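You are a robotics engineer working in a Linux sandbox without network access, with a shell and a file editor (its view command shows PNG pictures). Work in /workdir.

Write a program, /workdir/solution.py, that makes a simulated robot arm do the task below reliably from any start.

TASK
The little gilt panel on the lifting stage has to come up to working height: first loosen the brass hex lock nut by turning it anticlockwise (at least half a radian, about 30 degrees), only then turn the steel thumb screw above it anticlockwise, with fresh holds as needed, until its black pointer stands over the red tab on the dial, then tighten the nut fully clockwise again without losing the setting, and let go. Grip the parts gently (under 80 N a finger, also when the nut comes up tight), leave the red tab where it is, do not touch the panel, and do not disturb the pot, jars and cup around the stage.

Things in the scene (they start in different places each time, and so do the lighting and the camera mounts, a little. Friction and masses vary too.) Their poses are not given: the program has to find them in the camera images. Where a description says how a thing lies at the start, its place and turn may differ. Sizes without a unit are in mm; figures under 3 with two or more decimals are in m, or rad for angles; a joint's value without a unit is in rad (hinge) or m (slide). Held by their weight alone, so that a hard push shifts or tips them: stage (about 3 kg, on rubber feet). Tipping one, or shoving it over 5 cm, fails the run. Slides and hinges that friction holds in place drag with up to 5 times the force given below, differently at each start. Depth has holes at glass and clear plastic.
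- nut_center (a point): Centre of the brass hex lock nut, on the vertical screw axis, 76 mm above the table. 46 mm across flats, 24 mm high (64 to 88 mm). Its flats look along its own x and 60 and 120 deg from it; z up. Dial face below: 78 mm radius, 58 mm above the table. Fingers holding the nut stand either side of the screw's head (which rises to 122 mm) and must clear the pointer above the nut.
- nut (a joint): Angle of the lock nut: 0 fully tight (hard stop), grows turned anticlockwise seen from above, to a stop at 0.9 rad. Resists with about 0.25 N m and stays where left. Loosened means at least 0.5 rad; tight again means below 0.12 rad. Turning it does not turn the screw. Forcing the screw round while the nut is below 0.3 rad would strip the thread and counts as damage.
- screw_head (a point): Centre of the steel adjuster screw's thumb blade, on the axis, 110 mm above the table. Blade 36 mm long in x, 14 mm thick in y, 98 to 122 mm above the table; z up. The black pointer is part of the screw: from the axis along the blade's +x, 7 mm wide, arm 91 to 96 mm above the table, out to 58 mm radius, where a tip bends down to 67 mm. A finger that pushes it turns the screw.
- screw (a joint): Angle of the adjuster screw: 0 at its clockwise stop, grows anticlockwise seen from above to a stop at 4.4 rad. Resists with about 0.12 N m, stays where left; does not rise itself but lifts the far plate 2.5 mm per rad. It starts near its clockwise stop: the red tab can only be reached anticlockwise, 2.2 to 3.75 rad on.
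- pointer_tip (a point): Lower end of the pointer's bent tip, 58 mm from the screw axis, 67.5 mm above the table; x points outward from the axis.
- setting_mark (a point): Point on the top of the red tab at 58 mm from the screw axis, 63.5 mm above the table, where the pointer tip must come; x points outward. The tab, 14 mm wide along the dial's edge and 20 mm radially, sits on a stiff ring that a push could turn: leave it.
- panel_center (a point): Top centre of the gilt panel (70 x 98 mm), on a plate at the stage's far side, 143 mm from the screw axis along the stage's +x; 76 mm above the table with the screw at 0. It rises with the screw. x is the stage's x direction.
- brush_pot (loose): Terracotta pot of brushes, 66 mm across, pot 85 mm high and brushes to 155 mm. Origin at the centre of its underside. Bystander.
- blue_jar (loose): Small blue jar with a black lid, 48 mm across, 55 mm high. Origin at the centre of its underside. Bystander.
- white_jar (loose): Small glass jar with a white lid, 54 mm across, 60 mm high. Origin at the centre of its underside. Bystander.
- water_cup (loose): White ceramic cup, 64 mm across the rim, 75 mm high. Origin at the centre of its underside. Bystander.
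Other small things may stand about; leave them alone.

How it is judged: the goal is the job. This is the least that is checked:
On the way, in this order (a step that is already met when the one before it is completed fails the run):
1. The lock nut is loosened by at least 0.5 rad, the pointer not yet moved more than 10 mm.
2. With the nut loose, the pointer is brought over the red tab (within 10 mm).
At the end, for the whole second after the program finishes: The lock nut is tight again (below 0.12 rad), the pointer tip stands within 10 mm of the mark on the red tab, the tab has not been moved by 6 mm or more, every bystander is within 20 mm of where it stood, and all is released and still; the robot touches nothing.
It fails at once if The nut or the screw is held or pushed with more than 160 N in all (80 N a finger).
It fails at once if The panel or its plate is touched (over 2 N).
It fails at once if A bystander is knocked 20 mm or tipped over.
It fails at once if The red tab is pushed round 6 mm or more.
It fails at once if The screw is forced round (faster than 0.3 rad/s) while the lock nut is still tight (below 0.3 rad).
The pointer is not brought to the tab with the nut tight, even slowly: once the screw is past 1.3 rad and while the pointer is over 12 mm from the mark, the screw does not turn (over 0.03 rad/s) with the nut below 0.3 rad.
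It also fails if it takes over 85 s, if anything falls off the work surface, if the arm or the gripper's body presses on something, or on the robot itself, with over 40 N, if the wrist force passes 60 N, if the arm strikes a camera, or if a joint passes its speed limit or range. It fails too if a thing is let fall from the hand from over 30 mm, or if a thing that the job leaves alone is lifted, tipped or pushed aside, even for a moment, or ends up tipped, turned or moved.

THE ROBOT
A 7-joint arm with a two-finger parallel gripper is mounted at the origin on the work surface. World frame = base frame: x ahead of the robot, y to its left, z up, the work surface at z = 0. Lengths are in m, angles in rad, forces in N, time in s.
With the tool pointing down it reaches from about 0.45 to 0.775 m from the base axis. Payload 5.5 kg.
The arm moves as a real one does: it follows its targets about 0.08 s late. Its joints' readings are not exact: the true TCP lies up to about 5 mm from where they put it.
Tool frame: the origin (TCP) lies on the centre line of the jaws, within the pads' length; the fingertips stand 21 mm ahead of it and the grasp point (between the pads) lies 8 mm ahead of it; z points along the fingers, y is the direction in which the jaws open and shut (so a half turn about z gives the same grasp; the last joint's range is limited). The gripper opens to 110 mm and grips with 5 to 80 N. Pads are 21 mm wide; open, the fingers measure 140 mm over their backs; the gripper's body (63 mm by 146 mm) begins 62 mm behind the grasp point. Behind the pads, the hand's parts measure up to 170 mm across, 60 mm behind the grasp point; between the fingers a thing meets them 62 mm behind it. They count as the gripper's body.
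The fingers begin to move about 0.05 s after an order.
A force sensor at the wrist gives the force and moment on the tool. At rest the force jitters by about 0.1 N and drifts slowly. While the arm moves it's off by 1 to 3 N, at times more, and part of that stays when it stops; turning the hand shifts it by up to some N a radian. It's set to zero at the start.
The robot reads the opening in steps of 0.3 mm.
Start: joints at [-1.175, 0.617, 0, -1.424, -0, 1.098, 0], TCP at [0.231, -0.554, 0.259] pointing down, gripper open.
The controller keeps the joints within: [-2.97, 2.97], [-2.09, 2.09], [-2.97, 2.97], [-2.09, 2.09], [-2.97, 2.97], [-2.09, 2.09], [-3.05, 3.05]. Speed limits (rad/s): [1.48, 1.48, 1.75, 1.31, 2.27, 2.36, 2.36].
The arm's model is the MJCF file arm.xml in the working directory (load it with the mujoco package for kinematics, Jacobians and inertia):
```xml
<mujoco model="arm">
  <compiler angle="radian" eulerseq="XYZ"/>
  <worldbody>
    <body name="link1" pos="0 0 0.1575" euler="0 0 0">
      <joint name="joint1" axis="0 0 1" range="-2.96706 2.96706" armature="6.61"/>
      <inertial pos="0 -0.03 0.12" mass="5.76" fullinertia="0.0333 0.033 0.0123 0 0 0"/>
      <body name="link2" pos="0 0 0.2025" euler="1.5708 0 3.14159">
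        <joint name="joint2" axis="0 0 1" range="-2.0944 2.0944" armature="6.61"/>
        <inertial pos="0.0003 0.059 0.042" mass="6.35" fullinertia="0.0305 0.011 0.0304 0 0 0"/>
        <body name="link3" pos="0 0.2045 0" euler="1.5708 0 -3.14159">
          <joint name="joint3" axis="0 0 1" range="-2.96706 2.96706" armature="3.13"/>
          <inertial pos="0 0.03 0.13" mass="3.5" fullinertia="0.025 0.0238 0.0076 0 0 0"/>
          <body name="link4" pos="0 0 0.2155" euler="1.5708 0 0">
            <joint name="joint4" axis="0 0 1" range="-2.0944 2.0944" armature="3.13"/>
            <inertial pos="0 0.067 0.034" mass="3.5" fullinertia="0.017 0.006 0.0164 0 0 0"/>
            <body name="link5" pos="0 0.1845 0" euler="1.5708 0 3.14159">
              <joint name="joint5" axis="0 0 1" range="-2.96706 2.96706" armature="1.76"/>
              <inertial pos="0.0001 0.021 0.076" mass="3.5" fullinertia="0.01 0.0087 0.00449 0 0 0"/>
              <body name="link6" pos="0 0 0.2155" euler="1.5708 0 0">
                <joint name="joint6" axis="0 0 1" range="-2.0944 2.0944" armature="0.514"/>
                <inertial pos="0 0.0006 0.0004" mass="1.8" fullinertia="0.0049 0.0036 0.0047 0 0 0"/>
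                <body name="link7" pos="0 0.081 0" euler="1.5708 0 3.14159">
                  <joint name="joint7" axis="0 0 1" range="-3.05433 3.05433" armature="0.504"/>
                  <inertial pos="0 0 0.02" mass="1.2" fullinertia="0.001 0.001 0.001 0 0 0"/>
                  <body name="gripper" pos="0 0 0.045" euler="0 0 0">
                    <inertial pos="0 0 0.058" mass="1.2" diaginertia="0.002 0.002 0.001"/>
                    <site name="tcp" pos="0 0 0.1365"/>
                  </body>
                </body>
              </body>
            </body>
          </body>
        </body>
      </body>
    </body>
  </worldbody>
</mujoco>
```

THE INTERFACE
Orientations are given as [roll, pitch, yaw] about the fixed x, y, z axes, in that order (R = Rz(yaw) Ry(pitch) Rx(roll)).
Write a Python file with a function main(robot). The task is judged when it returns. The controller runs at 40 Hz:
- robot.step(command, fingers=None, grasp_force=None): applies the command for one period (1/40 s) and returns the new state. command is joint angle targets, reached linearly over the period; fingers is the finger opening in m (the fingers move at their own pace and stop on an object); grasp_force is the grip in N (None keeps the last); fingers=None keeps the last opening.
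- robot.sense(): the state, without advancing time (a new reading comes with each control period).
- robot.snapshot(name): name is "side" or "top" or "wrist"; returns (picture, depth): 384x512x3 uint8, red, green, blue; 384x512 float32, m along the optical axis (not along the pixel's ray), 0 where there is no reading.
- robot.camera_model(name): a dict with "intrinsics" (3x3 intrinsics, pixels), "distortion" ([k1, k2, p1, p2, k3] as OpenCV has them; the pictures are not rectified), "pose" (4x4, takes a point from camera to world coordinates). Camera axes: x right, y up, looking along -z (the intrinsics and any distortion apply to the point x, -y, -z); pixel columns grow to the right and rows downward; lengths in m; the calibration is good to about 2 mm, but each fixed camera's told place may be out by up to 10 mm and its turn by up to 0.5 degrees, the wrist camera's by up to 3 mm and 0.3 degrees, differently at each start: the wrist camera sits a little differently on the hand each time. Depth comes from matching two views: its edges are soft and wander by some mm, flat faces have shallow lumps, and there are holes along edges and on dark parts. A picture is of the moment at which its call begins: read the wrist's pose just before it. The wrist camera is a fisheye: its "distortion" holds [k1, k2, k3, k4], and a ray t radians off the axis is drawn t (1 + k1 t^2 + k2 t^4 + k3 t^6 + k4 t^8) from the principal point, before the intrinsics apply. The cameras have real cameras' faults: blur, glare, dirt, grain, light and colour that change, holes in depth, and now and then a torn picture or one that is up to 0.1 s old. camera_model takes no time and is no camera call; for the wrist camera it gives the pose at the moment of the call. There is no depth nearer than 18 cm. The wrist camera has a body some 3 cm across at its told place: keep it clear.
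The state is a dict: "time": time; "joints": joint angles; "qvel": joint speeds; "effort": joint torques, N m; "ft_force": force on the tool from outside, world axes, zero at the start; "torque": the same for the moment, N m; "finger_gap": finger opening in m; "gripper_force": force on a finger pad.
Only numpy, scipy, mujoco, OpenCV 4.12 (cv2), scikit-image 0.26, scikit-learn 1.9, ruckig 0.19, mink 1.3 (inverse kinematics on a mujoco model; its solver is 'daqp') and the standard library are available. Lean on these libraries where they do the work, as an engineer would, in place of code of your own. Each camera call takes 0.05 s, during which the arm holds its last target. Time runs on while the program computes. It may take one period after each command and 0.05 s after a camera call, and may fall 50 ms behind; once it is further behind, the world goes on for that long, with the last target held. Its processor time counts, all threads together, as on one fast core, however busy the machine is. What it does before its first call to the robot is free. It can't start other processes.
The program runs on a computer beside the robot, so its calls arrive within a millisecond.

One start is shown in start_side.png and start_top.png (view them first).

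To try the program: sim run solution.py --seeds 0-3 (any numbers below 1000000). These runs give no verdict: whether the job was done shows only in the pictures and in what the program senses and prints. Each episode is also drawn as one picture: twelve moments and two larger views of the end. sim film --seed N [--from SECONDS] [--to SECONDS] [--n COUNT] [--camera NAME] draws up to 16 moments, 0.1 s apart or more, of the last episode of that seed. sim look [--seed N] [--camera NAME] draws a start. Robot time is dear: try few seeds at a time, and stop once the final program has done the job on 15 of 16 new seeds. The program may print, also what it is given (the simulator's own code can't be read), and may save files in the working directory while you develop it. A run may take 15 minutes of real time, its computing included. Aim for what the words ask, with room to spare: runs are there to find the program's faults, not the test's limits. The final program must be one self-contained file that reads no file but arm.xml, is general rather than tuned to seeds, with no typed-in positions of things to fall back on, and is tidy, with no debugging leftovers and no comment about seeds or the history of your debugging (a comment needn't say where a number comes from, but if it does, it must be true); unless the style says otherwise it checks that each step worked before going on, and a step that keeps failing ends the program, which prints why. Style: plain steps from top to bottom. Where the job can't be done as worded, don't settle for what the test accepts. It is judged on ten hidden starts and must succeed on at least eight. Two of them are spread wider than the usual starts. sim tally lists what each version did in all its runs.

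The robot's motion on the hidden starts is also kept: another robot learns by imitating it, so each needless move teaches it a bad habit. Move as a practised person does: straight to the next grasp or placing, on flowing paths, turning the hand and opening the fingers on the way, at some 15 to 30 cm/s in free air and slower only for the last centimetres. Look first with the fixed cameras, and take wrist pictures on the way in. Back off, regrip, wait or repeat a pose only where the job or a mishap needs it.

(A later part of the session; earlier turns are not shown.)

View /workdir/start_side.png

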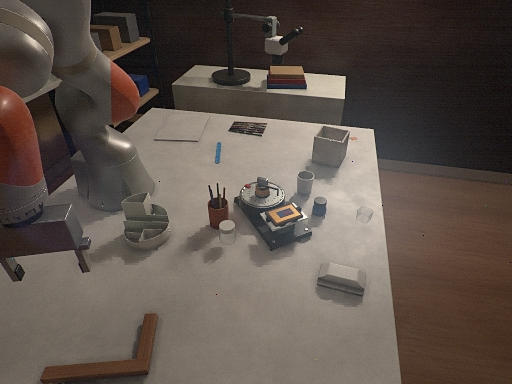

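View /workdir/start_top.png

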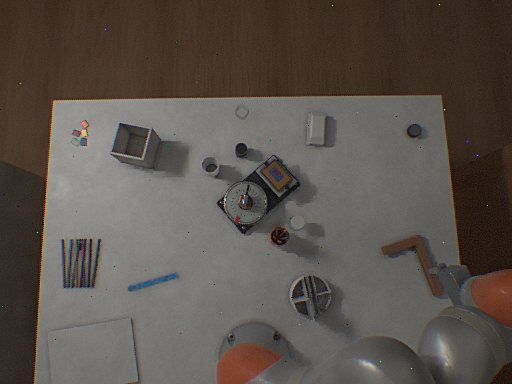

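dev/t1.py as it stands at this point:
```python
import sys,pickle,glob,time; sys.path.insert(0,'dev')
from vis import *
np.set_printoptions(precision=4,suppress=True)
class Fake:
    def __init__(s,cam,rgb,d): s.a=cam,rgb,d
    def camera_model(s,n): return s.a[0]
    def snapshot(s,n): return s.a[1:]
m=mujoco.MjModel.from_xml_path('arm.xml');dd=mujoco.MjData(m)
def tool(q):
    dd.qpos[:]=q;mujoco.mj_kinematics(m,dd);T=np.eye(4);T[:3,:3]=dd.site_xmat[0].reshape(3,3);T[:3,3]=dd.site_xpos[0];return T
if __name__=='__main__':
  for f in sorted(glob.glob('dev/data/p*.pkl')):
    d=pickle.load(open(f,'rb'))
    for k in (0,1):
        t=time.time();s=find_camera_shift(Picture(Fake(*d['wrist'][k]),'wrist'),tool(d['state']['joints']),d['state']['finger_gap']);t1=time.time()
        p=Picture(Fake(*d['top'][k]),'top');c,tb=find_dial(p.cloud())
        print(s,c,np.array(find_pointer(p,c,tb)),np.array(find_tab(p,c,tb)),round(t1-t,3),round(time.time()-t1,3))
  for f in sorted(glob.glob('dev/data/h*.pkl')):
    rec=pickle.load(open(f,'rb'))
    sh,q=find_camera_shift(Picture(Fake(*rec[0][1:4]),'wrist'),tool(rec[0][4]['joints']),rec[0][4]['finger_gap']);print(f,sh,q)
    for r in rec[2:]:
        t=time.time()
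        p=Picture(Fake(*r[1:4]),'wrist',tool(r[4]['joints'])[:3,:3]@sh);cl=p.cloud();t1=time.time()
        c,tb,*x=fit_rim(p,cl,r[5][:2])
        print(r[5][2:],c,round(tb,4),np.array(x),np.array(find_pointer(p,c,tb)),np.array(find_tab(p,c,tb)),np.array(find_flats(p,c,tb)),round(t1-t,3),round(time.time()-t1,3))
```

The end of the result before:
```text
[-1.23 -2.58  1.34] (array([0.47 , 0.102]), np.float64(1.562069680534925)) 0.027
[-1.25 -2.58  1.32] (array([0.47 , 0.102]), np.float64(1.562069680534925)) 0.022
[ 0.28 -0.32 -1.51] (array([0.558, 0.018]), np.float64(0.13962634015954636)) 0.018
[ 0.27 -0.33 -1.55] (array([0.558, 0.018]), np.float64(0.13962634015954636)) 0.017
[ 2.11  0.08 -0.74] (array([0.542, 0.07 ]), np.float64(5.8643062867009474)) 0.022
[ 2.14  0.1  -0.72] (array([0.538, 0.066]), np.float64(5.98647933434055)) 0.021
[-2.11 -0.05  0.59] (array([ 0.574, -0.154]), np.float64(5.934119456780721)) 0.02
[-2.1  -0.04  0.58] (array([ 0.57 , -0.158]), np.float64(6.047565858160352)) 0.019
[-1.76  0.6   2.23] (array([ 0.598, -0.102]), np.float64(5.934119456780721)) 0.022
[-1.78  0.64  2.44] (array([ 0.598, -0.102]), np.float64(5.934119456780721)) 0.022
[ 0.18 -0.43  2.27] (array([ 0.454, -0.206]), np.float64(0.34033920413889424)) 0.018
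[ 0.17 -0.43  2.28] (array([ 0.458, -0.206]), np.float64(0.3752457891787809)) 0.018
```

```bash
cd /workdir; cat solution.py dev/tail.py > dev/logged.py; sim run dev/logged.py --seeds 1
cat > dev/plot.py <<'E'
import sys,pickle,numpy as np
log,pics=pickle.load(open(sys.argv[1],'rb'))
t0,t1,n=float(sys.argv[2]),float(sys.argv[3]),int(sys.argv[4])
sys.path.insert(0,'dev')
from t1 import tool
for q,f,s in log[::n]:
    if t0<=s['time']<=t1:
        print(f"{s['time']:.3f}",(tool(q)[:3,3]*1e3).round(1),(tool(s['joints'])[:3,3]*1e3).round(1),f"q7 {q[6]:.3f} {s['joints'][6]:.3f} gap {s['finger_gap']*1e3:.1f} gf {s['gripper_force']:.1f}",s['ft_force'].round(1),s['torque'].round(2))
E
```

```text
seed 1: ran (16.47 s)
  peaks (forces smoothed over 0.04 s; joint_speed as a share of its limit): {'wrist_N': 7.08, 'joint_speed': 0.67}
  printed:
    shift [-1.2 -2.6  1.3]
    3.7 Stage(centre=array([0.48279242, 0.08950805]), table=np.float64(0.002171271230699316), pointer=np.float64(1.631882850614698), tab=np.float64(4.6600291028248595), flat=np.float64(-0.2302775157070323))
    nut loosened by 0.65 rad against 0.57 N m
    screw turned by 3.03 rad against 0.31 N m
    nut tight at 1.02 N m after 0.67 rad
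    15.18 Stage(centre=array([0.48323515, 0.0890548 ]), table=np.float64(0.0021332055670182856), pointer=np.float64(4.625122517784973), tab=np.float64(4.703662334124719), flat=np.float64(-0.2764351184782148))
    pointer 4.6 mm from the mark
    done
    /workdir/dev/data/r319218.pkl
seed 1 drawn, picture: /workdir/pics/film_10_1.png
1 run
```

```bash
cd /workdir; python dev/plot.py dev/data/r319218.pkl 3.2 15.2 2
```

View /workdir/pics/film_10_1.png

```text
3.225 [472.7  95.3 210.5] [475.7  87.5 211.1] q7 2.096 2.069 gap 110.4 gf 0.0 [-3.3  0.4 -0.8] [0.09 0.04 0.04]
3.275 [471.3  98.7 210.3] [473.7  92.9 210.7] q7 2.107 2.087 gap 110.4 gf 0.0 [-3.7  0.4 -0.5] [0.08 0.04 0.04]
3.325 [470.5 100.8 210.1] [472.1  97.  210.4] q7 2.114 2.100 gap 110.4 gf 0.0 [-4.6  0.5 -0.4] [0.08 0.04 0.04]
3.375 [470.1 101.7 210. ] [471.   99.7 210.2] q7 2.117 2.110 gap 110.4 gf 0.0 [-4.5  0.1 -0.3] [0.08 0.05 0.04]
3.425 [470. 102. 210.] [470.3 101.2 210.1] q7 2.118 2.115 gap 110.4 gf 0.0 [-3.8  0.1  0.1] [0.06 0.04 0.05]
3.475 [470. 102. 210.] [470.1 101.8 210. ] q7 2.118 2.117 gap 110.4 gf 0.0 [-3.8 -0.6  0.1] [0.03 0.02 0.04]
3.525 [470. 102. 210.] [470. 102. 210.] q7 2.118 2.118 gap 110.4 gf 0.0 [-3.9 -0.9  0.2] [0.02 0.01 0.04]
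3.575 [470. 102. 210.] [470. 102. 210.] q7 2.118 2.118 gap 110.4 gf 0.0 [-3.6 -1.   0.1] [0.01 0.01 0.04]
3.625 [470. 102. 210.] [470. 102. 210.] q7 2.118 2.118 gap 110.4 gf 0.0 [-3.7 -1.   0.1] [0.01 0.01 0.04]
3.725 [470. 102. 210.] [470. 102. 210.] q7 2.118 2.118 gap 110.4 gf 0.0 [-3.6 -0.9  0. ] [0.   0.01 0.04]
3.775 [470.1 101.9 209.7] [470. 102. 210.] q7 2.117 2.118 gap 107.4 gf 0.0 [-3.7 -0.9  0.2] [0.01 0.02 0.05]
3.825 [470.3 101.7 208.8] [470.1 101.9 209.8] q7 2.115 2.118 gap 93.6 gf 0.0 [-3.8 -0.9  0.2] [0.01 0.03 0.04]
3.875 [470.9 101.1 206.6] [470.3 101.8 209.1] q7 2.109 2.116 gap 77.0 gf 0.0 [-4.2 -0.4  0.6] [0.02 0.03 0.04]
3.925 [471.9 100.2 203.1] [470.8 101.4 207.5] q7 2.099 2.111 gap 69.8 gf 0.0 [-4.7 -0.7  0.7] [0.03 0.04 0.04]
3.975 [473.2  99.  198.2] [471.6 100.7 204.6] q7 2.085 2.103 gap 67.3 gf 0.0 [-4.9 -0.4  0.5] [0.03 0.04 0.04]
4.025 [474.7  97.5 192.4] [472.7  99.6 200.4] q7 2.069 2.091 gap 66.5 gf 0.0 [-5.1 -0.4  0.8] [0.02 0.04 0.04]
4.075 [476.4  95.8 186.1] [474.1  98.2 195.1] q7 2.051 2.076 gap 66.2 gf 0.0 [-4.  -0.3  0.7] [0.02 0.03 0.04]
4.125 [478.1  94.2 179.8] [475.7  96.7 189.1] q7 2.034 2.060 gap 66.0 gf 0.0 [-3.8 -1.2  0.5] [0.01 0.02 0.03]
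4.175 [479.7  92.7 174. ] [477.4  95.  182.9] q7 2.017 2.042 gap 66.0 gf 0.0 [-3.4 -1.1  0.2] [0.01 0.01 0.04]
4.225 [481.   91.4 168.8] [478.9  93.4 176.9] q7 2.004 2.026 gap 66.0 gf 0.0 [-3.  -1.7 -1. ] [-0.   -0.01  0.04]
4.275 [481.9  90.4 164.3] [480.3  92.  171.4] q7 1.994 2.011 gap 66.0 gf 0.0 [-2.5 -1.1 -0.5] [-0.01 -0.01  0.04]
4.325 [482.5  89.8 159.9] [481.4  90.9 166.6] q7 1.988 2.000 gap 66.0 gf 0.0 [-2.9 -1.4 -0.2] [-0.02 -0.01  0.05]
4.375 [482.7  89.6 155.4] [482.1  90.1 162.1] q7 1.985 1.992 gap 66.0 gf 0.0 [-2.7 -1.4  0.8] [-0.02 -0.01  0.04]
4.425 [482.8  89.5 150.1] [482.6  89.7 157.5] q7 1.984 1.987 gap 66.0 gf 0.0 [-3.1 -2.   1.2] [-0.01 -0.    0.04]
4.475 [482.8  89.5 143.8] [482.8  89.6 152.5] q7 1.984 1.985 gap 66.0 gf 0.0 [-3.1 -1.2  1.1] [0.   0.01 0.04]
4.525 [482.8  89.5 136.8] [482.9  89.5 146.7] q7 1.984 1.985 gap 66.0 gf 0.0 [-2.1 -0.7  1.2] [0.   0.01 0.04]
4.575 [482.8  89.5 129.5] [482.9  89.5 140.1] q7 1.984 1.984 gap 66.0 gf 0.0 [-2.4 -1.1  1.4] [0.   0.01 0.04]
4.625 [482.8  89.5 122.2] [482.9  89.5 133. ] q7 1.984 1.984 gap 66.0 gf 0.0 [-2.2 -1.2  0.5] [0.01 0.01 0.03]
4.675 [482.8  89.5 115. ] [482.9  89.5 125.8] q7 1.984 1.984 gap 66.0 gf 0.0 [-2.9 -1.9 -0.3] [0.   0.01 0.04]
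4.725 [482.8  89.5 108.3] [482.8  89.5 118.5] q7 1.984 1.984 gap 66.0 gf 0.0 [-2.9 -1.2  0.4] [0.01 0.02 0.04]
4.775 [482.8  89.5 102.6] [482.8  89.5 111.6] q7 1.984 1.984 gap 66.0 gf 0.0 [-3.1 -1.3 -0.3] [0.   0.   0.05]
4.825 [482.8  89.5  98.3] [482.7  89.5 105.5] q7 1.984 1.984 gap 66.0 gf 0.0 [-3.1 -0.7 -1.3] [0.01 0.01 0.04]
4.875 [482.8  89.5  95.4] [482.7  89.5 100.6] q7 1.984 1.984 gap 66.0 gf 0.0 [-2.9 -1.1 -0.8] [0.01 0.01 0.03]
4.925 [482.8  89.5  93.8] [482.7  89.5  97. ] q7 1.984 1.984 gap 66.0 gf 0.0 [-3.6 -1.  -1.8] [0.01 0.02 0.03]
4.975 [482.8  89.5  93.3] [482.7  89.5  94.7] q7 1.984 1.984 gap 66.0 gf 0.0 [-3.4 -1.4 -0.8] [0.01 0.01 0.03]
5.025 [482.8  89.5  93.2] [482.7  89.5  93.6] q7 1.984 1.984 gap 66.0 gf 0.0 [-3.3 -1.2 -0.5] [0.01 0.02 0.04]
5.075 [482.8  89.5  93.2] [482.7  89.5  93.2] q7 1.984 1.984 gap 66.0 gf 0.0 [-3.4 -0.9 -0.1] [0.   0.01 0.04]
5.125 [482.8  89.5  93.2] [482.7  89.5  93.2] q7 1.984 1.984 gap 66.0 gf 0.0 [-3.2 -1.1  0.2] [0.01 0.01 0.04]
5.175 [482.8  89.5  93.2] [482.8  89.5  93.2] q7 1.984 1.984 gap 62.9 gf 0.0 [-3.3 -1.   0.3] [0.01 0.02 0.04]
5.225 [482.8  89.5  93.2] [482.8  89.5  93.2] q7 1.984 1.984 gap 49.1 gf 0.0 [-3.3 -1.   0.3] [0.02 0.   0.04]
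5.275 [482.8  89.5  93.2] [482.6  89.5  93.2] q7 1.984 1.984 gap 45.8 gf 40.0 [-7.2 -1.   5.5] [-0.11  0.59  0.28]
5.325 [482.7  89.5  93.3] [482.6  89.5  93.2] q7 1.984 1.984 gap 45.8 gf 40.0 [-7.3 -0.9  3.4] [-0.04  0.54  0.26]
5.375 [482.7  89.5  93.3] [482.5  89.5  93.2] q7 1.984 1.984 gap 45.8 gf 40.0 [-6.5 -0.8  0.7] [-0.01  0.39  0.26]
5.425 [482.7  89.5  93.3] [482.5  89.5  93.2] q7 1.980 1.984 gap 45.8 gf 40.0 [-5.8 -0.6 -0.7] [0.03 0.27 0.1 ]
5.475 [482.7  89.5  93.3] [482.5  89.5  93.3] q7 1.969 1.981 gap 45.8 gf 39.9 [-5.7 -0.1 -1.1] [ 0.14  0.22 -0.5 ]
5.525 [482.6  89.5  93.3] [482.5  89.5  93.2] q7 1.949 1.973 gap 45.8 gf 39.9 [-5.1  0.  -0.8] [ 0.16  0.2  -0.5 ]
5.575 [482.6  89.5  93.3] [482.5  89.5  93.2] q7 1.919 1.957 gap 45.8 gf 39.9 [-4.8  0.2 -1. ] [ 0.17  0.19 -0.51]
5.625 [482.6  89.5  93.3] [482.5  89.6  93.2] q7 1.879 1.931 gap 45.8 gf 39.9 [-5.7  0.5 -0.9] [ 0.18  0.21 -0.51]
5.675 [482.6  89.5  93.3] [482.5  89.6  93.2] q7 1.833 1.896 gap 45.8 gf 39.9 [-5.   0.5 -0.7] [ 0.19  0.22 -0.51]
5.725 [482.6  89.5  93.3] [482.4  89.6  93.2] q7 1.784 1.854 gap 45.8 gf 39.9 [-5.3  0.5 -0.6] [ 0.19  0.23 -0.51]
5.775 [482.6  89.6  93.3] [482.4  89.6  93.2] q7 1.734 1.807 gap 45.8 gf 39.9 [-5.2  0.9 -0.3] [ 0.21  0.25 -0.52]
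5.825 [482.6  89.6  93.3] [482.4  89.6  93.2] q7 1.684 1.758 gap 45.8 gf 39.9 [-5.3  0.6 -0. ] [ 0.2   0.28 -0.53]
5.875 [482.5  89.6  93.3] [482.4  89.6  93.2] q7 1.635 1.709 gap 45.8 gf 39.9 [-5.   0.4  0.2] [ 0.16  0.3  -0.53]
5.925 [482.5  89.6  93.3] [482.3  89.6  93.2] q7 1.585 1.659 gap 45.8 gf 39.9 [-5.3  0.9 -0.3] [ 0.15  0.31 -0.53]
5.975 [482.5  89.6  93.3] [482.3  89.6  93.2] q7 1.536 1.610 gap 45.8 gf 39.9 [-5.5  0.   0. ] [ 0.11  0.3  -0.53]
6.025 [482.4  89.6  93.3] [482.3  89.6  93.2] q7 1.486 1.560 gap 45.8 gf 39.9 [-4.1  0.   0.3] [ 0.08  0.3  -0.54]
6.075 [482.4  89.6  93.3] [482.2  89.6  93.2] q7 1.440 1.511 gap 45.8 gf 39.9 [-3.6 -0.4  0.9] [ 0.06  0.28 -0.54]
6.125 [482.4  89.6  93.3] [482.2  89.6  93.2] q7 1.401 1.464 gap 45.8 gf 40.0 [-3.7  0.6 -0.1] [ 0.05  0.28 -0.53]
6.175 [482.4  89.6  93.3] [482.2  89.6  93.2] q7 1.371 1.422 gap 45.8 gf 40.0 [-4.   0.1  0. ] [ 0.02  0.29 -0.53]
6.225 [482.3  89.6  93.3] [482.2  89.6  93.2] q7 1.350 1.388 gap 45.8 gf 40.0 [-3.7  0.8  0.1] [-0.01  0.28 -0.53]
6.275 [482.3  89.6  93.3] [482.1  89.6  93.2] q7 1.339 1.363 gap 45.8 gf 40.0 [-3.4  0.2 -0. ] [-0.03  0.24 -0.53]
6.325 [482.3  89.6  93.3] [482.1  89.6  93.2] q7 1.335 1.347 gap 45.8 gf 40.0 [-3.3  0.1 -0.9] [-0.06  0.2  -0.53]
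6.375 [482.3  89.6  93.3] [482.1  89.6  93.2] q7 1.335 1.340 gap 45.8 gf 40.0 [-3.2  0.2 -0.8] [-0.06  0.17 -0.52]
6.425 [482.3  89.6  93.3] [482.1  89.6  93.2] q7 1.335 1.337 gap 45.8 gf 40.0 [-2.6  0.2 -0.6] [-0.06  0.15 -0.52]
6.475 [482.3  89.6  93.3] [482.1  89.6  93.2] q7 1.335 1.336 gap 45.8 gf 40.0 [-2.6  0.1 -0.7] [-0.06  0.15 -0.53]
6.525 [482.3  89.6  93.3] [482.1  89.6  93.3] q7 1.335 1.335 gap 45.8 gf 40.0 [-2.6 -0.1 -0.7] [-0.07  0.15 -0.53]
6.575 [482.3  89.6  93.3] [482.2  89.6  93.3] q7 1.335 1.335 gap 54.6 gf 0.0 [-0.   0.5  0.2] [ 0.02 -0.02 -0.  ]
6.625 [482.3  89.6  93.4] [482.3  89.6  93.3] q7 1.335 1.335 gap 62.1 gf 0.0 [0.3 0.5 0.1] [ 0.01 -0.01 -0.01]
6.675 [482.3  89.6  94. ] [482.2  89.6  93.4] q7 1.335 1.335 gap 64.6 gf 0.0 [ 0.1  0.2 -0.3] [ 0.01 -0.01 -0.  ]
6.725 [482.3  89.6  95.6] [482.2  89.6  93.8] q7 1.335 1.335 gap 65.4 gf 0.0 [ 0.1 -0.  -0.5] [ 0.02 -0.01  0.  ]
6.775 [482.3  89.6  98.7] [482.2  89.6  95. ] q7 1.335 1.335 gap 66.0 gf 0.0 [-0.1  0.4 -1.3] [ 0.01 -0.01  0.  ]
6.825 [482.3  89.6 103. ] [482.2  89.6  97.4] q7 1.335 1.335 gap 66.0 gf 0.0 [ 0.   0.5 -1.8] [ 0.01 -0.01 -0.  ]
6.875 [482.3  89.6 108.1] [482.2  89.6 101. ] q7 1.335 1.335 gap 66.0 gf 0.0 [ 0.7  0.3 -1. ] [ 0.01 -0.01 -0.01]
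6.925 [482.3  89.6 113.4] [482.2  89.6 105.7] q7 1.335 1.335 gap 66.0 gf 0.0 [-0.6  0.6 -0.7] [ 0.01 -0.01 -0.  ]
6.975 [482.3  89.6 118.5] [482.2  89.6 110.8] q7 1.336 1.335 gap 66.0 gf 0.0 [-0.3  0.7  0.2] [ 0.02 -0.01 -0.01]
7.025 [482.3  89.6 122.8] [482.3  89.6 115.9] q7 1.341 1.336 gap 66.0 gf 0.0 [0.  0.1 0.6] [ 0.01 -0.01 -0.  ]
7.075 [482.3  89.6 125.9] [482.3  89.7 120.6] q7 1.356 1.340 gap 66.0 gf 0.0 [0.1 0.3 1.6] [ 0.01 -0.    0.01]
7.125 [482.3  89.6 127.5] [482.4  89.7 124.2] q7 1.384 1.351 gap 66.0 gf 0.0 [-0.3  0.9  1.9] [ 0.01 -0.01  0.01]
7.175 [482.3  89.6 128.1] [482.4  89.7 126.5] q7 1.425 1.374 gap 66.0 gf 0.0 [-0.5  0.5  0.8] [ 0.01 -0.01  0.01]
7.225 [482.3  89.6 128.2] [482.4  89.7 127.7] q7 1.475 1.409 gap 66.0 gf 0.0 [-0.3 -0.6 -0.1] [ 0.01 -0.01  0.01]
7.275 [482.3  89.6 128.2] [482.4  89.7 128.1] q7 1.527 1.453 gap 66.0 gf 0.0 [-0.2 -1.  -0.2] [ 0.01 -0.01  0.01]
7.325 [482.3  89.6 128.2] [482.3  89.7 128.2] q7 1.579 1.503 gap 66.0 gf 0.0 [-1.1 -0.9  0.3] [ 0.01 -0.    0.01]
7.375 [482.3  89.6 128.2] [482.3  89.7 128.2] q7 1.625 1.554 gap 66.0 gf 0.0 [-1.4 -0.7  0.1] [ 0.01 -0.01  0.01]
7.425 [482.3  89.6 128.2] [482.3  89.6 128.2] q7 1.660 1.601 gap 66.0 gf 0.0 [-1.3 -0.6 -0. ] [0.01 0.   0.01]
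7.475 [482.3  89.6 128.2] [482.3  89.6 128.2] q7 1.681 1.640 gap 66.0 gf 0.0 [-1.3 -0.7  0.7] [0.02 0.   0.  ]
7.525 [482.3  89.6 128.2] [482.3  89.6 128.2] q7 1.691 1.667 gap 66.0 gf 0.0 [-1.9 -0.9 -0.2] [0.01 0.   0.01]
7.575 [482.3  89.6 128.2] [482.3  89.6 128.2] q7 1.693 1.683 gap 66.0 gf 0.0 [-1.7 -0.8  0. ] [0.01 0.   0.02]
7.625 [482.3  89.6 128.2] [482.3  89.6 128.2] q7 1.693 1.690 gap 66.0 gf 0.0 [-1.7 -0.6 -0.2] [0.   0.01 0.02]
7.675 [482.3  89.6 128.2] [482.3  89.6 128.2] q7 1.693 1.692 gap 66.0 gf 0.0 [-1.5 -0.9 -0. ] [ 0.01 -0.    0.01]
7.725 [482.3  89.6 128.2] [482.3  89.6 128.2] q7 1.693 1.693 gap 66.0 gf 0.0 [-1.4 -0.8 -0.1] [0.01 0.   0.02]
7.775 [482.3  89.6 128.2] [482.3  89.6 128.2] q7 1.693 1.693 gap 56.9 gf 0.0 [-1.4 -0.7  0. ] [ 0.01 -0.    0.02]
7.825 [482.3  89.6 128.2] [482.3  89.6 128.2] q7 1.693 1.693 gap 40.0 gf 0.0 [-1.4 -0.6  0.1] [0.01 0.   0.02]
7.875 [482.3  89.6 128.2] [482.3  89.6 128.2] q7 1.693 1.693 gap 20.4 gf 0.0 [-1.4 -0.8 -0. ] [ 0.01 -0.    0.02]
7.925 [482.2  89.6 128.2] [482.1  89.6 128.2] q7 1.693 1.694 gap 14.1 gf 34.4 [-4.1 -0.9  2.3] [ 0.05  0.33 -0.09]
7.975 [482.2  89.6 128.2] [482.1  89.6 128.2] q7 1.693 1.694 gap 14.1 gf 34.4 [-3.5 -0.9  1.2] [ 0.03  0.29 -0.09]
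8.025 [482.2  89.6 128.2] [482.1  89.6 128.2] q7 1.693 1.694 gap 14.1 gf 34.4 [-3.3 -0.7  0.4] [ 0.03  0.21 -0.09]
8.075 [482.2  89.6 128.2] [482.1  89.6 128.2] q7 1.689 1.693 gap 14.1 gf 34.4 [-3.1 -0.8  0.2] [ 0.04  0.18 -0.11]
8.125 [482.2  89.6 128.2] [482.1  89.6 128.2] q7 1.678 1.690 gap 14.1 gf 34.4 [-2.7 -0.8  0.1] [ 0.04  0.18 -0.12]
8.175 [482.2  89.6 128.2] [482.1  89.6 128.2] q7 1.658 1.682 gap 14.1 gf 34.4 [-3.  -0.7  0.3] [ 0.04  0.19 -0.13]
8.225 [482.2  89.6 128.2] [482.1  89.6 128.2] q7 1.627 1.665 gap 14.1 gf 34.4 [-3.3 -0.5  0.1] [ 0.04  0.22 -0.14]
8.275 [482.2  89.6 128.2] [482.1  89.6 128.2] q7 1.587 1.640 gap 14.1 gf 34.4 [-3.7 -0.7  0.5] [ 0.03  0.26 -0.14]
8.325 [482.2  89.6 128.2] [482.1  89.6 128.2] q7 1.537 1.604 gap 14.1 gf 34.4 [-3.6 -0.4  0.5] [ 0.02  0.3  -0.15]
8.375 [482.2  89.6 128.2] [482.   89.6 128.2] q7 1.477 1.559 gap 14.1 gf 34.4 [-3.2 -0.7  1.7] [ 0.01  0.33 -0.15]
8.425 [482.2  89.6 128.2] [482.   89.6 128.2] q7 1.408 1.504 gap 14.1 gf 34.4 [-2.9 -0.6  0.7] [-0.02  0.37 -0.16]
8.475 [482.1  89.6 128.2] [482.   89.6 128.2] q7 1.332 1.440 gap 14.1 gf 34.4 [-2.7 -0.3 -0.1] [-0.05  0.44 -0.17]
8.525 [482.1  89.6 128.2] [481.9  89.6 128.2] q7 1.253 1.367 gap 14.1 gf 34.4 [-3.4 -0.5  0.5] [-0.1   0.5  -0.18]
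8.575 [482.1  89.6 128.2] [481.9  89.6 128.2] q7 1.174 1.291 gap 14.1 gf 34.4 [-2.4 -0.2  0.7] [-0.16  0.57 -0.19]
8.625 [482.1  89.6 128.2] [481.8  89.6 128.2] q7 1.094 1.212 gap 14.1 gf 34.4 [-2.6  0.3  1.1] [-0.23  0.6  -0.19]
8.675 [482.   89.6 128.3] [481.8  89.5 128.2] q7 1.015 1.133 gap 14.1 gf 34.4 [-3.  -0.7  0.3] [-0.32  0.62 -0.19]
8.725 [482.   89.6 128.3] [481.8  89.5 128.2] q7 0.935 1.053 gap 14.1 gf 34.4 [-2.3 -0.6  0.7] [-0.41  0.62 -0.21]
8.775 [482.   89.6 128.3] [481.7  89.5 128.2] q7 0.855 0.974 gap 14.1 gf 34.4 [-1.8 -0.5  0.8] [-0.47  0.61 -0.21]
8.825 [482.   89.6 128.3] [481.7  89.5 128.2] q7 0.776 0.894 gap 14.1 gf 34.4 [-1.6 -1.2  0.8] [-0.57  0.6  -0.22]
8.875 [481.9  89.6 128.3] [481.7  89.4 128.2] q7 0.696 0.815 gap 14.1 gf 34.4 [-2.  -0.7  0.8] [-0.66  0.59 -0.23]
8.925 [481.9  89.6 128.3] [481.6  89.4 128.2] q7 0.617 0.735 gap 14.1 gf 34.4 [-2.4 -0.1 -0.1] [-0.75  0.57 -0.23]
8.975 [481.8  89.5 128.3] [481.6  89.3 128.2] q7 0.537 0.656 gap 14.1 gf 34.4 [-1.9 -0.8  0.1] [-0.86  0.53 -0.25]
9.025 [481.8  89.5 128.3] [481.6  89.3 128.2] q7 0.458 0.576 gap 14.1 gf 34.4 [-1.3 -1.1 -0.1] [-0.98  0.49 -0.25]
9.075 [481.8  89.5 128.3] [481.5  89.2 128.2] q7 0.378 0.497 gap 14.1 gf 34.4 [-1.2 -0.7  0.1] [-1.06  0.41 -0.25]
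9.125 [481.7  89.4 128.3] [481.5  89.1 128.2] q7 0.298 0.417 gap 14.1 gf 34.4 [-1.2  0.1  0.7] [-1.13  0.38 -0.26]
9.175 [481.7  89.4 128.3] [481.5  89.1 128.2] q7 0.219 0.337 gap 14.1 gf 34.4 [-0.3  0.4 -0.1] [-1.18  0.31 -0.27]
9.225 [481.7  89.3 128.3] [481.5  89.  128.2] q7 0.139 0.258 gap 14.1 gf 34.4 [0.5 0.5 0. ] [-1.23  0.24 -0.28]
9.275 [481.7  89.3 128.3] [481.5  89.  128.2] q7 0.060 0.178 gap 14.1 gf 34.4 [-0.6  0.9 -0.4] [-1.29  0.17 -0.29]
9.325 [481.6  89.3 128.3] [481.5  88.9 128.2] q7 -0.020 0.099 gap 14.1 gf 34.4 [-0.7  0.6 -0.5] [-1.33  0.11 -0.29]
9.375 [481.6  89.2 128.3] [481.5  88.9 128.2] q7 -0.100 0.019 gap 14.1 gf 34.4 [-1. -0. -1.] [-1.37  0.04 -0.29]
9.425 [481.6  89.2 128.3] [481.5  88.8 128.2] q7 -0.179 -0.061 gap 14.1 gf 34.4 [-0.5  1.6 -0.9] [-1.37 -0.05 -0.29]
9.475 [481.6  89.1 128.3] [481.5  88.8 128.2] q7 -0.259 -0.140 gap 14.1 gf 34.4 [-0.7  1.4 -1.1] [-1.37 -0.13 -0.3 ]
9.525 [481.5  89.1 128.2] [481.5  88.7 128.2] q7 -0.338 -0.220 gap 14.1 gf 34.4 [-0.9  1.8 -1.1] [-1.38 -0.22 -0.31]
9.575 [481.5  89.  128.2] [481.5  88.7 128.2] q7 -0.418 -0.299 gap 14.1 gf 34.4 [-0.1  3.   0.3] [-1.37 -0.29 -0.31]
9.625 [481.5  89.  128.2] [481.5  88.6 128.2] q7 -0.498 -0.379 gap 14.1 gf 34.4 [-0.4  1.5 -0.2] [-1.37 -0.38 -0.31]
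9.675 [481.5  88.9 128.2] [481.5  88.6 128.2] q7 -0.577 -0.459 gap 14.1 gf 34.5 [ 0.4  2.2 -1.6] [-1.35 -0.48 -0.32]
9.725 [481.5  88.9 128.2] [481.5  88.5 128.2] q7 -0.657 -0.538 gap 14.1 gf 34.5 [ 0.2  2.1 -1.6] [-1.29 -0.56 -0.32]
9.775 [481.5  88.8 128.2] [481.6  88.5 128.2] q7 -0.736 -0.618 gap 14.1 gf 34.5 [-0.6  2.6 -0.5] [-1.24 -0.62 -0.32]
9.825 [481.5  88.8 128.2] [481.6  88.4 128.2] q7 -0.816 -0.697 gap 14.1 gf 34.5 [ 0.4  3.7 -0.7] [-1.17 -0.7  -0.31]
9.875 [481.5  88.7 128.2] [481.6  88.4 128.2] q7 -0.896 -0.777 gap 14.1 gf 34.5 [-0.1  3.5 -1.1] [-1.1  -0.78 -0.32]
9.925 [481.5  88.7 128.2] [481.7  88.4 128.2] q7 -0.975 -0.857 gap 14.1 gf 34.5 [-0.6  4.1 -2.2] [-1.03 -0.85 -0.32]
9.975 [481.5  88.6 128.2] [481.7  88.3 128.2] q7 -1.051 -0.936 gap 14.1 gf 34.5 [-0.8  4.5 -2.1] [-0.96 -0.9  -0.32]
10.025 [481.5  88.6 128.1] [481.7  88.3 128.2] q7 -1.120 -1.013 gap 14.1 gf 34.5 [-0.3  4.4 -1.4] [-0.89 -0.94 -0.3 ]
10.075 [481.5  88.6 128.1] [481.8  88.3 128.2] q7 -1.180 -1.085 gap 14.1 gf 34.5 [-0.1  4.8 -1. ] [-0.82 -0.97 -0.3 ]
10.125 [481.6  88.5 128.1] [481.8  88.2 128.2] q7 -1.230 -1.149 gap 14.1 gf 34.5 [-0.5  5.  -0.5] [-0.75 -0.98 -0.29]
10.175 [481.6  88.5 128.1] [481.9  88.2 128.2] q7 -1.271 -1.203 gap 14.1 gf 34.5 [-1.   5.8 -0.4] [-0.68 -0.99 -0.28]
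10.225 [481.6  88.5 128.1] [481.9  88.2 128.2] q7 -1.301 -1.248 gap 14.1 gf 34.5 [-1.1  5.4 -0.7] [-0.58 -0.98 -0.28]
10.275 [481.6  88.4 128.1] [481.9  88.2 128.2] q7 -1.321 -1.283 gap 14.1 gf 34.5 [-1.3  5.1 -0.7] [-0.54 -0.99 -0.26]
10.325 [481.6  88.4 128.1] [481.9  88.2 128.2] q7 -1.332 -1.309 gap 14.1 gf 34.5 [-1.3  5.6 -0.5] [-0.48 -0.97 -0.26]
10.375 [481.6  88.4 128.1] [481.9  88.2 128.2] q7 -1.336 -1.324 gap 14.1 gf 34.5 [-1.7  6.2 -0.5] [-0.43 -0.93 -0.25]
10.425 [481.6  88.4 128.1] [481.9  88.2 128.2] q7 -1.337 -1.332 gap 14.1 gf 34.5 [-2.2  6.5 -0.2] [-0.37 -0.9  -0.25]
10.475 [481.6  88.4 128.1] [481.9  88.2 128.2] q7 -1.337 -1.336 gap 14.1 gf 34.5 [-2.2  6.6 -0.2] [-0.35 -0.88 -0.25]
10.525 [481.6  88.4 128.1] [481.9  88.2 128.2] q7 -1.337 -1.336 gap 14.1 gf 34.5 [-2.4  6.7 -0.1] [-0.35 -0.87 -0.25]
10.575 [481.6  88.4 128.1] [481.9  88.2 128.2] q7 -1.337 -1.337 gap 14.1 gf 34.5 [-2.3  6.7 -0. ] [-0.35 -0.87 -0.26]
10.625 [481.6  88.4 128.1] [481.7  88.3 128.1] q7 -1.337 -1.337 gap 23.2 gf 0.0 [-4.3 10.6 -0.2] [ 0.07  0.04 -0.13]
10.675 [481.6  88.4 128.1] [481.7  88.4 128.1] q7 -1.337 -1.337 gap 40.0 gf 0.0 [-4.5 10.6 -0.1] [ 0.06  0.02 -0.13]
10.725 [481.6  88.4 128.1] [481.6  88.4 128.1] q7 -1.337 -1.337 gap 56.3 gf 0.0 [-4.4 10.5 -0. ] [ 0.06  0.02 -0.13]
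10.775 [481.6  88.4 128.1] [481.6  88.4 128.1] q7 -1.338 -1.337 gap 62.7 gf 0.0 [-4.4 10.5 -0.1] [ 0.07  0.02 -0.13]
10.825 [481.7  88.4 128.1] [481.6  88.4 128.1] q7 -1.344 -1.338 gap 64.9 gf 0.0 [-4.6 10.7  0.1] [ 0.06  0.02 -0.13]
10.875 [481.7  88.4 128.1] [481.6  88.4 128.1] q7 -1.360 -1.342 gap 65.7 gf 0.0 [-4.5 10.6  0.2] [ 0.06  0.01 -0.13]
10.925 [481.7  88.5 128.1] [481.7  88.4 128.1] q7 -1.391 -1.355 gap 66.0 gf 0.0 [-4.4 10.5  0.1] [ 0.07  0.02 -0.14]
10.975 [481.8  88.6 128.1] [481.7  88.5 128.1] q7 -1.436 -1.379 gap 66.0 gf 0.0 [-4.4 10.3  0.6] [ 0.07  0.02 -0.14]
11.025 [481.9  88.8 128.1] [481.7  88.6 128.1] q7 -1.492 -1.417 gap 66.0 gf 0.0 [-5.6 10.1  0.2] [ 0.06  0.02 -0.14]
11.075 [481.9  89.  128.1] [481.8  88.7 128.1] q7 -1.555 -1.468 gap 66.0 gf 0.0 [-6.1 10.4  1. ] [ 0.06  0.02 -0.13]
11.125 [482.   89.1 128.1] [481.9  88.9 128.1] q7 -1.620 -1.526 gap 66.0 gf 0.0 [-5.5 10.3 -0.3] [ 0.06  0.02 -0.11]
11.175 [482.1  89.3 128.1] [482.   89.1 128.1] q7 -1.680 -1.589 gap 66.0 gf 0.0 [-6.4  9.8  0.5] [ 0.05  0.02 -0.11]
11.225 [482.2  89.4 127.9] [482.1  89.2 128.1] q7 -1.732 -1.650 gap 66.0 gf 0.0 [-6.4 10.4  0.3] [ 0.06  0.03 -0.11]
11.275 [482.2  89.5 126.8] [482.2  89.4 127.9] q7 -1.769 -1.704 gap 66.0 gf 0.0 [-6.4 10.3  0.6] [ 0.07  0.03 -0.09]
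11.325 [482.3  89.6 124.5] [482.3  89.5 127.2] q7 -1.793 -1.748 gap 66.0 gf 0.0 [-6.9 10.5  1. ] [ 0.06  0.03 -0.08]
11.375 [482.3  89.6 120.8] [482.3  89.6 125.5] q7 -1.803 -1.778 gap 66.0 gf 0.0 [-6.4  9.7  1.8] [ 0.06  0.03 -0.09]
11.425 [482.3  89.6 116. ] [482.4  89.6 122.4] q7 -1.806 -1.795 gap 66.0 gf 0.0 [-6.8  9.3  0.6] [ 0.06  0.03 -0.09]
11.475 [482.3  89.6 110.7] [482.4  89.6 118.1] q7 -1.806 -1.802 gap 66.0 gf 0.0 [-6.7  9.   0.1] [ 0.06  0.03 -0.08]
11.525 [482.3  89.6 105.4] [482.4  89.7 113.2] q7 -1.806 -1.805 gap 66.0 gf 0.0 [-6.9  8.6  0. ] [ 0.05  0.03 -0.09]
11.575 [482.3  89.6 100.6] [482.3  89.7 108. ] q7 -1.806 -1.806 gap 66.0 gf 0.0 [-7.3  9.3 -0.1] [ 0.06  0.03 -0.1 ]
11.625 [482.3  89.6  96.8] [482.3  89.6 103. ] q7 -1.806 -1.806 gap 66.0 gf 0.0 [-7.3  8.9 -0.7] [ 0.06  0.03 -0.1 ]
11.675 [482.3  89.6  94.5] [482.3  89.6  98.9] q7 -1.806 -1.806 gap 66.0 gf 0.0 [-7.3  8.7 -1.2] [ 0.05  0.03 -0.1 ]
11.725 [482.3  89.6  93.5] [482.2  89.6  95.9] q7 -1.806 -1.806 gap 66.0 gf 0.0 [-7.3  8.8 -1. ] [ 0.06  0.03 -0.09]
11.775 [482.3  89.6  93.2] [482.2  89.6  94.1] q7 -1.806 -1.806 gap 66.0 gf 0.0 [-7.   9.5 -1. ] [ 0.06  0.03 -0.09]
11.825 [482.3  89.6  93.2] [482.2  89.6  93.4] q7 -1.806 -1.806 gap 66.0 gf 0.0 [-7.   9.3 -0.5] [ 0.06  0.03 -0.1 ]
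11.875 [482.3  89.6  93.2] [482.2  89.6  93.2] q7 -1.806 -1.806 gap 66.0 gf 0.0 [-7.1  9.2 -0.1] [ 0.05  0.03 -0.1 ]
11.925 [482.3  89.6  93.2] [482.2  89.6  93.1] q7 -1.806 -1.806 gap 66.0 gf 0.0 [-7.   9.2  0.1] [ 0.06  0.03 -0.1 ]
11.975 [482.3  89.6  93.2] [482.3  89.6  93.2] q7 -1.806 -1.806 gap 56.9 gf 0.0 [-7.1  9.1  0. ] [ 0.06  0.04 -0.1 ]
12.025 [482.3  89.6  93.2] [482.1  89.6  93.1] q7 -1.806 -1.806 gap 45.8 gf 40.0 [-8.9  7.4  6.2] [-0.16  0.7   0.11]
12.075 [482.3  89.6  93.2] [482.1  89.6  93.2] q7 -1.806 -1.806 gap 45.8 gf 40.0 [-9.9  7.8  3.2] [-0.12  0.41  0.08]
12.125 [482.2  89.6  93.3] [482.1  89.6  93.2] q7 -1.806 -1.806 gap 45.8 gf 40.0 [-9.2  7.9  1.3] [-0.08  0.31  0.08]
12.175 [482.2  89.6  93.3] [482.1  89.6  93.2] q7 -1.804 -1.806 gap 45.8 gf 40.0 [-9.1  8.   0.4] [-0.06  0.24  0.11]
12.225 [482.2  89.6  93.3] [482.1  89.5  93.2] q7 -1.798 -1.805 gap 45.8 gf 40.0 [-8.8  8.   0.2] [-0.08  0.18  0.44]
12.275 [482.2  89.6  93.3] [482.1  89.6  93.2] q7 -1.783 -1.800 gap 45.8 gf 40.0 [-8.5  8.1 -0.3] [-0.1   0.14  0.44]
12.325 [482.2  89.6  93.3] [482.1  89.6  93.2] q7 -1.759 -1.788 gap 45.8 gf 40.0 [-7.9  7.8 -0.4] [-0.09  0.11  0.44]
12.375 [482.2  89.6  93.3] [482.1  89.6  93.2] q7 -1.725 -1.768 gap 45.8 gf 40.0 [-8.1  7.9 -0.7] [-0.07  0.08  0.45]
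12.425 [482.2  89.6  93.3] [482.1  89.6  93.2] q7 -1.683 -1.739 gap 45.8 gf 40.0 [-7.8  8.2 -0.1] [-0.05  0.04  0.44]
12.475 [482.2  89.6  93.3] [482.1  89.6  93.2] q7 -1.636 -1.702 gap 45.8 gf 40.0 [-7.6  8.8 -0.8] [-0.02 -0.02  0.44]
12.525 [482.2  89.6  93.3] [482.1  89.6  93.2] q7 -1.587 -1.658 gap 45.8 gf 40.0 [-7.   9.  -0.5] [-0.   -0.07  0.44]
12.575 [482.2  89.6  93.3] [482.2  89.6  93.2] q7 -1.538 -1.611 gap 45.8 gf 40.0 [-5.9  9.5 -0.8] [ 0.02 -0.13  0.43]
12.625 [482.2  89.6  93.3] [482.2  89.6  93.2] q7 -1.490 -1.562 gap 45.8 gf 40.0 [-5.6  9.4 -1.4] [ 0.04 -0.18  0.43]
12.675 [482.2  89.6  93.3] [482.2  89.6  93.2] q7 -1.441 -1.514 gap 45.8 gf 40.0 [-5.1  9.9 -0.9] [ 0.05 -0.24  0.43]
12.725 [482.2  89.6  93.3] [482.2  89.6  93.2] q7 -1.393 -1.465 gap 45.8 gf 40.0 [-4.9  9.  -1.6] [ 0.07 -0.29  0.42]
12.775 [482.2  89.6  93.3] [482.3  89.6  93.2] q7 -1.348 -1.417 gap 45.8 gf 40.0 [-4.2  9.5 -1.9] [ 0.09 -0.34  0.41]
12.825 [482.2  89.6  93.2] [482.3  89.6  93.2] q7 -1.309 -1.371 gap 45.8 gf 40.0 [-3.4  9.9 -2.3] [ 0.09 -0.39  0.41]
12.875 [482.2  89.6  93.2] [482.3  89.6  93.2] q7 -1.280 -1.330 gap 45.8 gf 40.0 [-2.7  9.9 -2.4] [ 0.1 -0.4  0.4]
12.925 [482.2  89.6  93.2] [482.3  89.6  93.2] q7 -1.260 -1.297 gap 45.8 gf 40.0 [-2.2 10.  -1.1] [ 0.09 -0.39  0.4 ]
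12.975 [482.3  89.6  93.2] [482.3  89.6  93.2] q7 -1.246 -1.272 gap 45.8 gf 40.0 [-2.6  9.9 -0.7] [ 0.08 -0.37  0.38]
13.025 [482.3  89.6  93.2] [482.4  89.6  93.2] q7 -1.236 -1.255 gap 45.8 gf 40.0 [-3.2  9.8 -0.6] [ 0.07 -0.33  0.4 ]
13.075 [482.3  89.6  93.2] [482.4  89.6  93.2] q7 -1.226 -1.242 gap 45.8 gf 40.0 [-2.9 10.2 -0.7] [ 0.06 -0.34  0.4 ]
13.125 [482.3  89.6  93.2] [482.4  89.6  93.2] q7 -1.216 -1.232 gap 45.8 gf 40.0 [-2.6 10.2 -0.6] [ 0.06 -0.34  0.39]
13.175 [482.3  89.6  93.2] [482.4  89.6  93.2] q7 -1.206 -1.221 gap 45.8 gf 40.0 [-2.7 10.1 -0.7] [ 0.06 -0.35  0.4 ]
13.225 [482.3  89.6  93.2] [482.4  89.6  93.2] q7 -1.196 -1.211 gap 45.8 gf 40.0 [-2.3  9.7 -0.8] [ 0.05 -0.36  0.4 ]
13.275 [482.3  89.6  93.2] [482.4  89.6  93.2] q7 -1.186 -1.201 gap 45.8 gf 40.0 [-2.2 10.1 -1. ] [ 0.06 -0.37  0.39]
13.325 [482.3  89.6  93.2] [482.4  89.6  93.2] q7 -1.176 -1.191 gap 45.8 gf 40.0 [-2.1 10.1 -1. ] [ 0.06 -0.36  0.39]
13.375 [482.3  89.6  93.2] [482.4  89.6  93.2] q7 -1.166 -1.181 gap 45.8 gf 40.0 [-2.3 10.1 -0.6] [ 0.06 -0.35  0.39]
13.425 [482.3  89.6  93.2] [482.4  89.6  93.2] q7 -1.156 -1.171 gap 45.8 gf 40.0 [-2.2  9.5 -0.8] [ 0.05 -0.33  0.39]
13.475 [482.3  89.6  93.2] [482.4  89.6  93.2] q7 -1.146 -1.161 gap 45.8 gf 40.0 [-2.5  9.6 -0.4] [ 0.04 -0.34  0.39]
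13.525 [482.3  89.6  93.2] [482.4  89.6  93.2] q7 -1.136 -1.151 gap 45.8 gf 40.0 [-2.1  9.8 -0.8] [ 0.05 -0.33  0.4 ]
13.575 [482.3  89.6  93.2] [482.4  89.6  93.2] q7 -1.126 -1.141 gap 45.8 gf 40.0 [-2.2  9.6 -0.4] [ 0.05 -0.34  0.39]
13.625 [482.3  89.6  93.2] [482.4  89.6  93.2] q7 -1.116 -1.131 gap 45.8 gf 40.1 [-1.9  9.4 -0.5] [ 0.02 -0.33  0.92]
13.675 [482.3  89.6  93.2] [482.4  89.6  93.2] q7 -1.116 -1.123 gap 45.8 gf 40.2 [-2.2  9.4 -0.3] [ 0.1  -0.22  1.56]
13.725 [482.3  89.6  93.2] [482.3  89.6  93.2] q7 -1.116 -1.118 gap 54.9 gf 0.0 [-3.3 10.7 -0.2] [ 0.06  0.01 -0.14]
13.775 [482.3  89.6  93.3] [482.3  89.6  93.2] q7 -1.116 -1.117 gap 62.1 gf 0.0 [-3.2 10.8 -0.1] [ 0.07  0.01 -0.14]
13.825 [482.3  89.6  93.9] [482.3  89.6  93.3] q7 -1.116 -1.116 gap 73.7 gf 0.0 [-3.1 10.8 -0.6] [ 0.07  0.01 -0.14]
13.875 [482.3  89.6  95.5] [482.3  89.6  93.7] q7 -1.116 -1.116 gap 91.4 gf 0.0 [-3.  10.6 -0.7] [ 0.06  0.01 -0.14]
13.925 [482.3  89.6  98.5] [482.2  89.6  94.8] q7 -1.116 -1.116 gap 103.5 gf 0.0 [-3.3 10.9 -1.4] [ 0.07  0.01 -0.14]
13.975 [482.3  89.6 103. ] [482.2  89.5  97.2] q7 -1.116 -1.116 gap 107.6 gf 0.0 [-3.2 10.8 -1.1] [ 0.06  0.01 -0.15]
14.025 [482.3  89.6 108.8] [482.2  89.6 100.9] q7 -1.116 -1.116 gap 109.3 gf 0.0 [-3.4 10.3 -1.7] [ 0.07  0.01 -0.14]
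14.075 [482.3  89.6 115.7] [482.2  89.6 106.1] q7 -1.116 -1.116 gap 109.8 gf 0.0 [-3.  10.6 -1.2] [ 0.07  0.02 -0.14]
14.125 [482.3  89.6 123. ] [482.2  89.6 112.4] q7 -1.116 -1.116 gap 109.8 gf 0.0 [-3.1 10.6 -0.8] [ 0.07  0.01 -0.15]
14.175 [482.3  89.6 130.4] [482.2  89.6 119.5] q7 -1.116 -1.116 gap 109.8 gf 0.0 [-2.5 10.8  1. ] [ 0.07  0.01 -0.14]
14.225 [482.3  89.6 137.9] [482.3  89.6 126.8] q7 -1.116 -1.116 gap 110.1 gf 0.0 [-3.7 10.4  1.4] [ 0.06  0.   -0.14]
14.275 [482.3  89.6 145.3] [482.3  89.6 134.2] q7 -1.116 -1.116 gap 110.1 gf 0.0 [-3.5 10.4  0.7] [ 0.07  0.01 -0.15]
14.325 [482.3  89.6 152.7] [482.3  89.6 141.6] q7 -1.116 -1.116 gap 110.1 gf 0.0 [-3.8 10.9  0.4] [ 0.06  0.   -0.14]
14.375 [482.3  89.6 160.1] [482.3  89.6 149.1] q7 -1.116 -1.116 gap 110.1 gf 0.0 [-3.7 10.5  0.5] [ 0.07  0.01 -0.15]
14.425 [482.3  89.6 167.5] [482.3  89.6 156.5] q7 -1.116 -1.116 gap 110.1 gf 0.0 [-3.  10.6 -0.3] [ 0.07  0.01 -0.14]
14.475 [482.3  89.6 174.9] [482.3  89.6 163.9] q7 -1.116 -1.116 gap 110.1 gf 0.0 [-3.9 11.8 -0.4] [ 0.07  0.01 -0.14]
14.525 [482.3  89.6 182.3] [482.3  89.6 171.3] q7 -1.116 -1.116 gap 110.1 gf 0.0 [-3.7 11.2 -0.1] [ 0.07  0.02 -0.14]
14.575 [482.3  89.6 189.7] [482.3  89.6 178.7] q7 -1.116 -1.116 gap 110.1 gf 0.0 [-3.8 11.6 -0.2] [ 0.06  0.01 -0.13]
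14.625 [482.3  89.6 196.5] [482.3  89.6 186.1] q7 -1.116 -1.116 gap 110.1 gf 0.0 [-3.  11.2  0.5] [ 0.07  0.02 -0.14]
14.675 [482.3  89.6 202.4] [482.4  89.6 193.1] q7 -1.116 -1.116 gap 110.1 gf 0.0 [-2.6 10.8  0.5] [ 0.06  0.   -0.14]
14.725 [482.3  89.6 206.9] [482.4  89.7 199.4] q7 -1.116 -1.116 gap 110.1 gf 0.0 [-3.5 10.5  1.2] [ 0.06  0.01 -0.13]
14.775 [482.3  89.6 209.9] [482.4  89.7 204.5] q7 -1.116 -1.116 gap 110.1 gf 0.0 [-2.7 10.5  0.9] [ 0.07  0.01 -0.14]
14.825 [482.3  89.6 211.5] [482.4  89.7 208.2] q7 -1.116 -1.116 gap 110.1 gf 0.0 [-3.  10.3  1.5] [ 0.06  0.01 -0.14]
14.875 [482.3  89.6 212.1] [482.4  89.7 210.6] q7 -1.116 -1.116 gap 110.1 gf 0.0 [-3.1 10.5  1.3] [ 0.07  0.   -0.15]
14.925 [482.3  89.6 212.2] [482.4  89.7 211.7] q7 -1.116 -1.116 gap 110.1 gf 0.0 [-3.4 10.6  0.7] [ 0.07  0.02 -0.15]
14.975 [482.3  89.6 212.2] [482.4  89.7 212.1] q7 -1.116 -1.116 gap 110.1 gf 0.0 [-3.3 10.6  0.4] [ 0.06  0.01 -0.14]
15.025 [482.3  89.6 212.2] [482.3  89.6 212.2] q7 -1.116 -1.116 gap 110.1 gf 0.0 [-3.3 10.4 -0. ] [ 0.06  0.01 -0.14]
15.075 [482.3  89.6 212.2] [482.3  89.6 212.2] q7 -1.116 -1.116 gap 110.1 gf 0.0 [-3.3 10.7 -0. ] [ 0.07  0.02 -0.14]
15.125 [482.3  89.6 212.2] [482.3  89.6 212.2] q7 -1.116 -1.116 gap 110.1 gf 0.0 [-3.4 10.6  0.1] [ 0.06  0.01 -0.14]
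```

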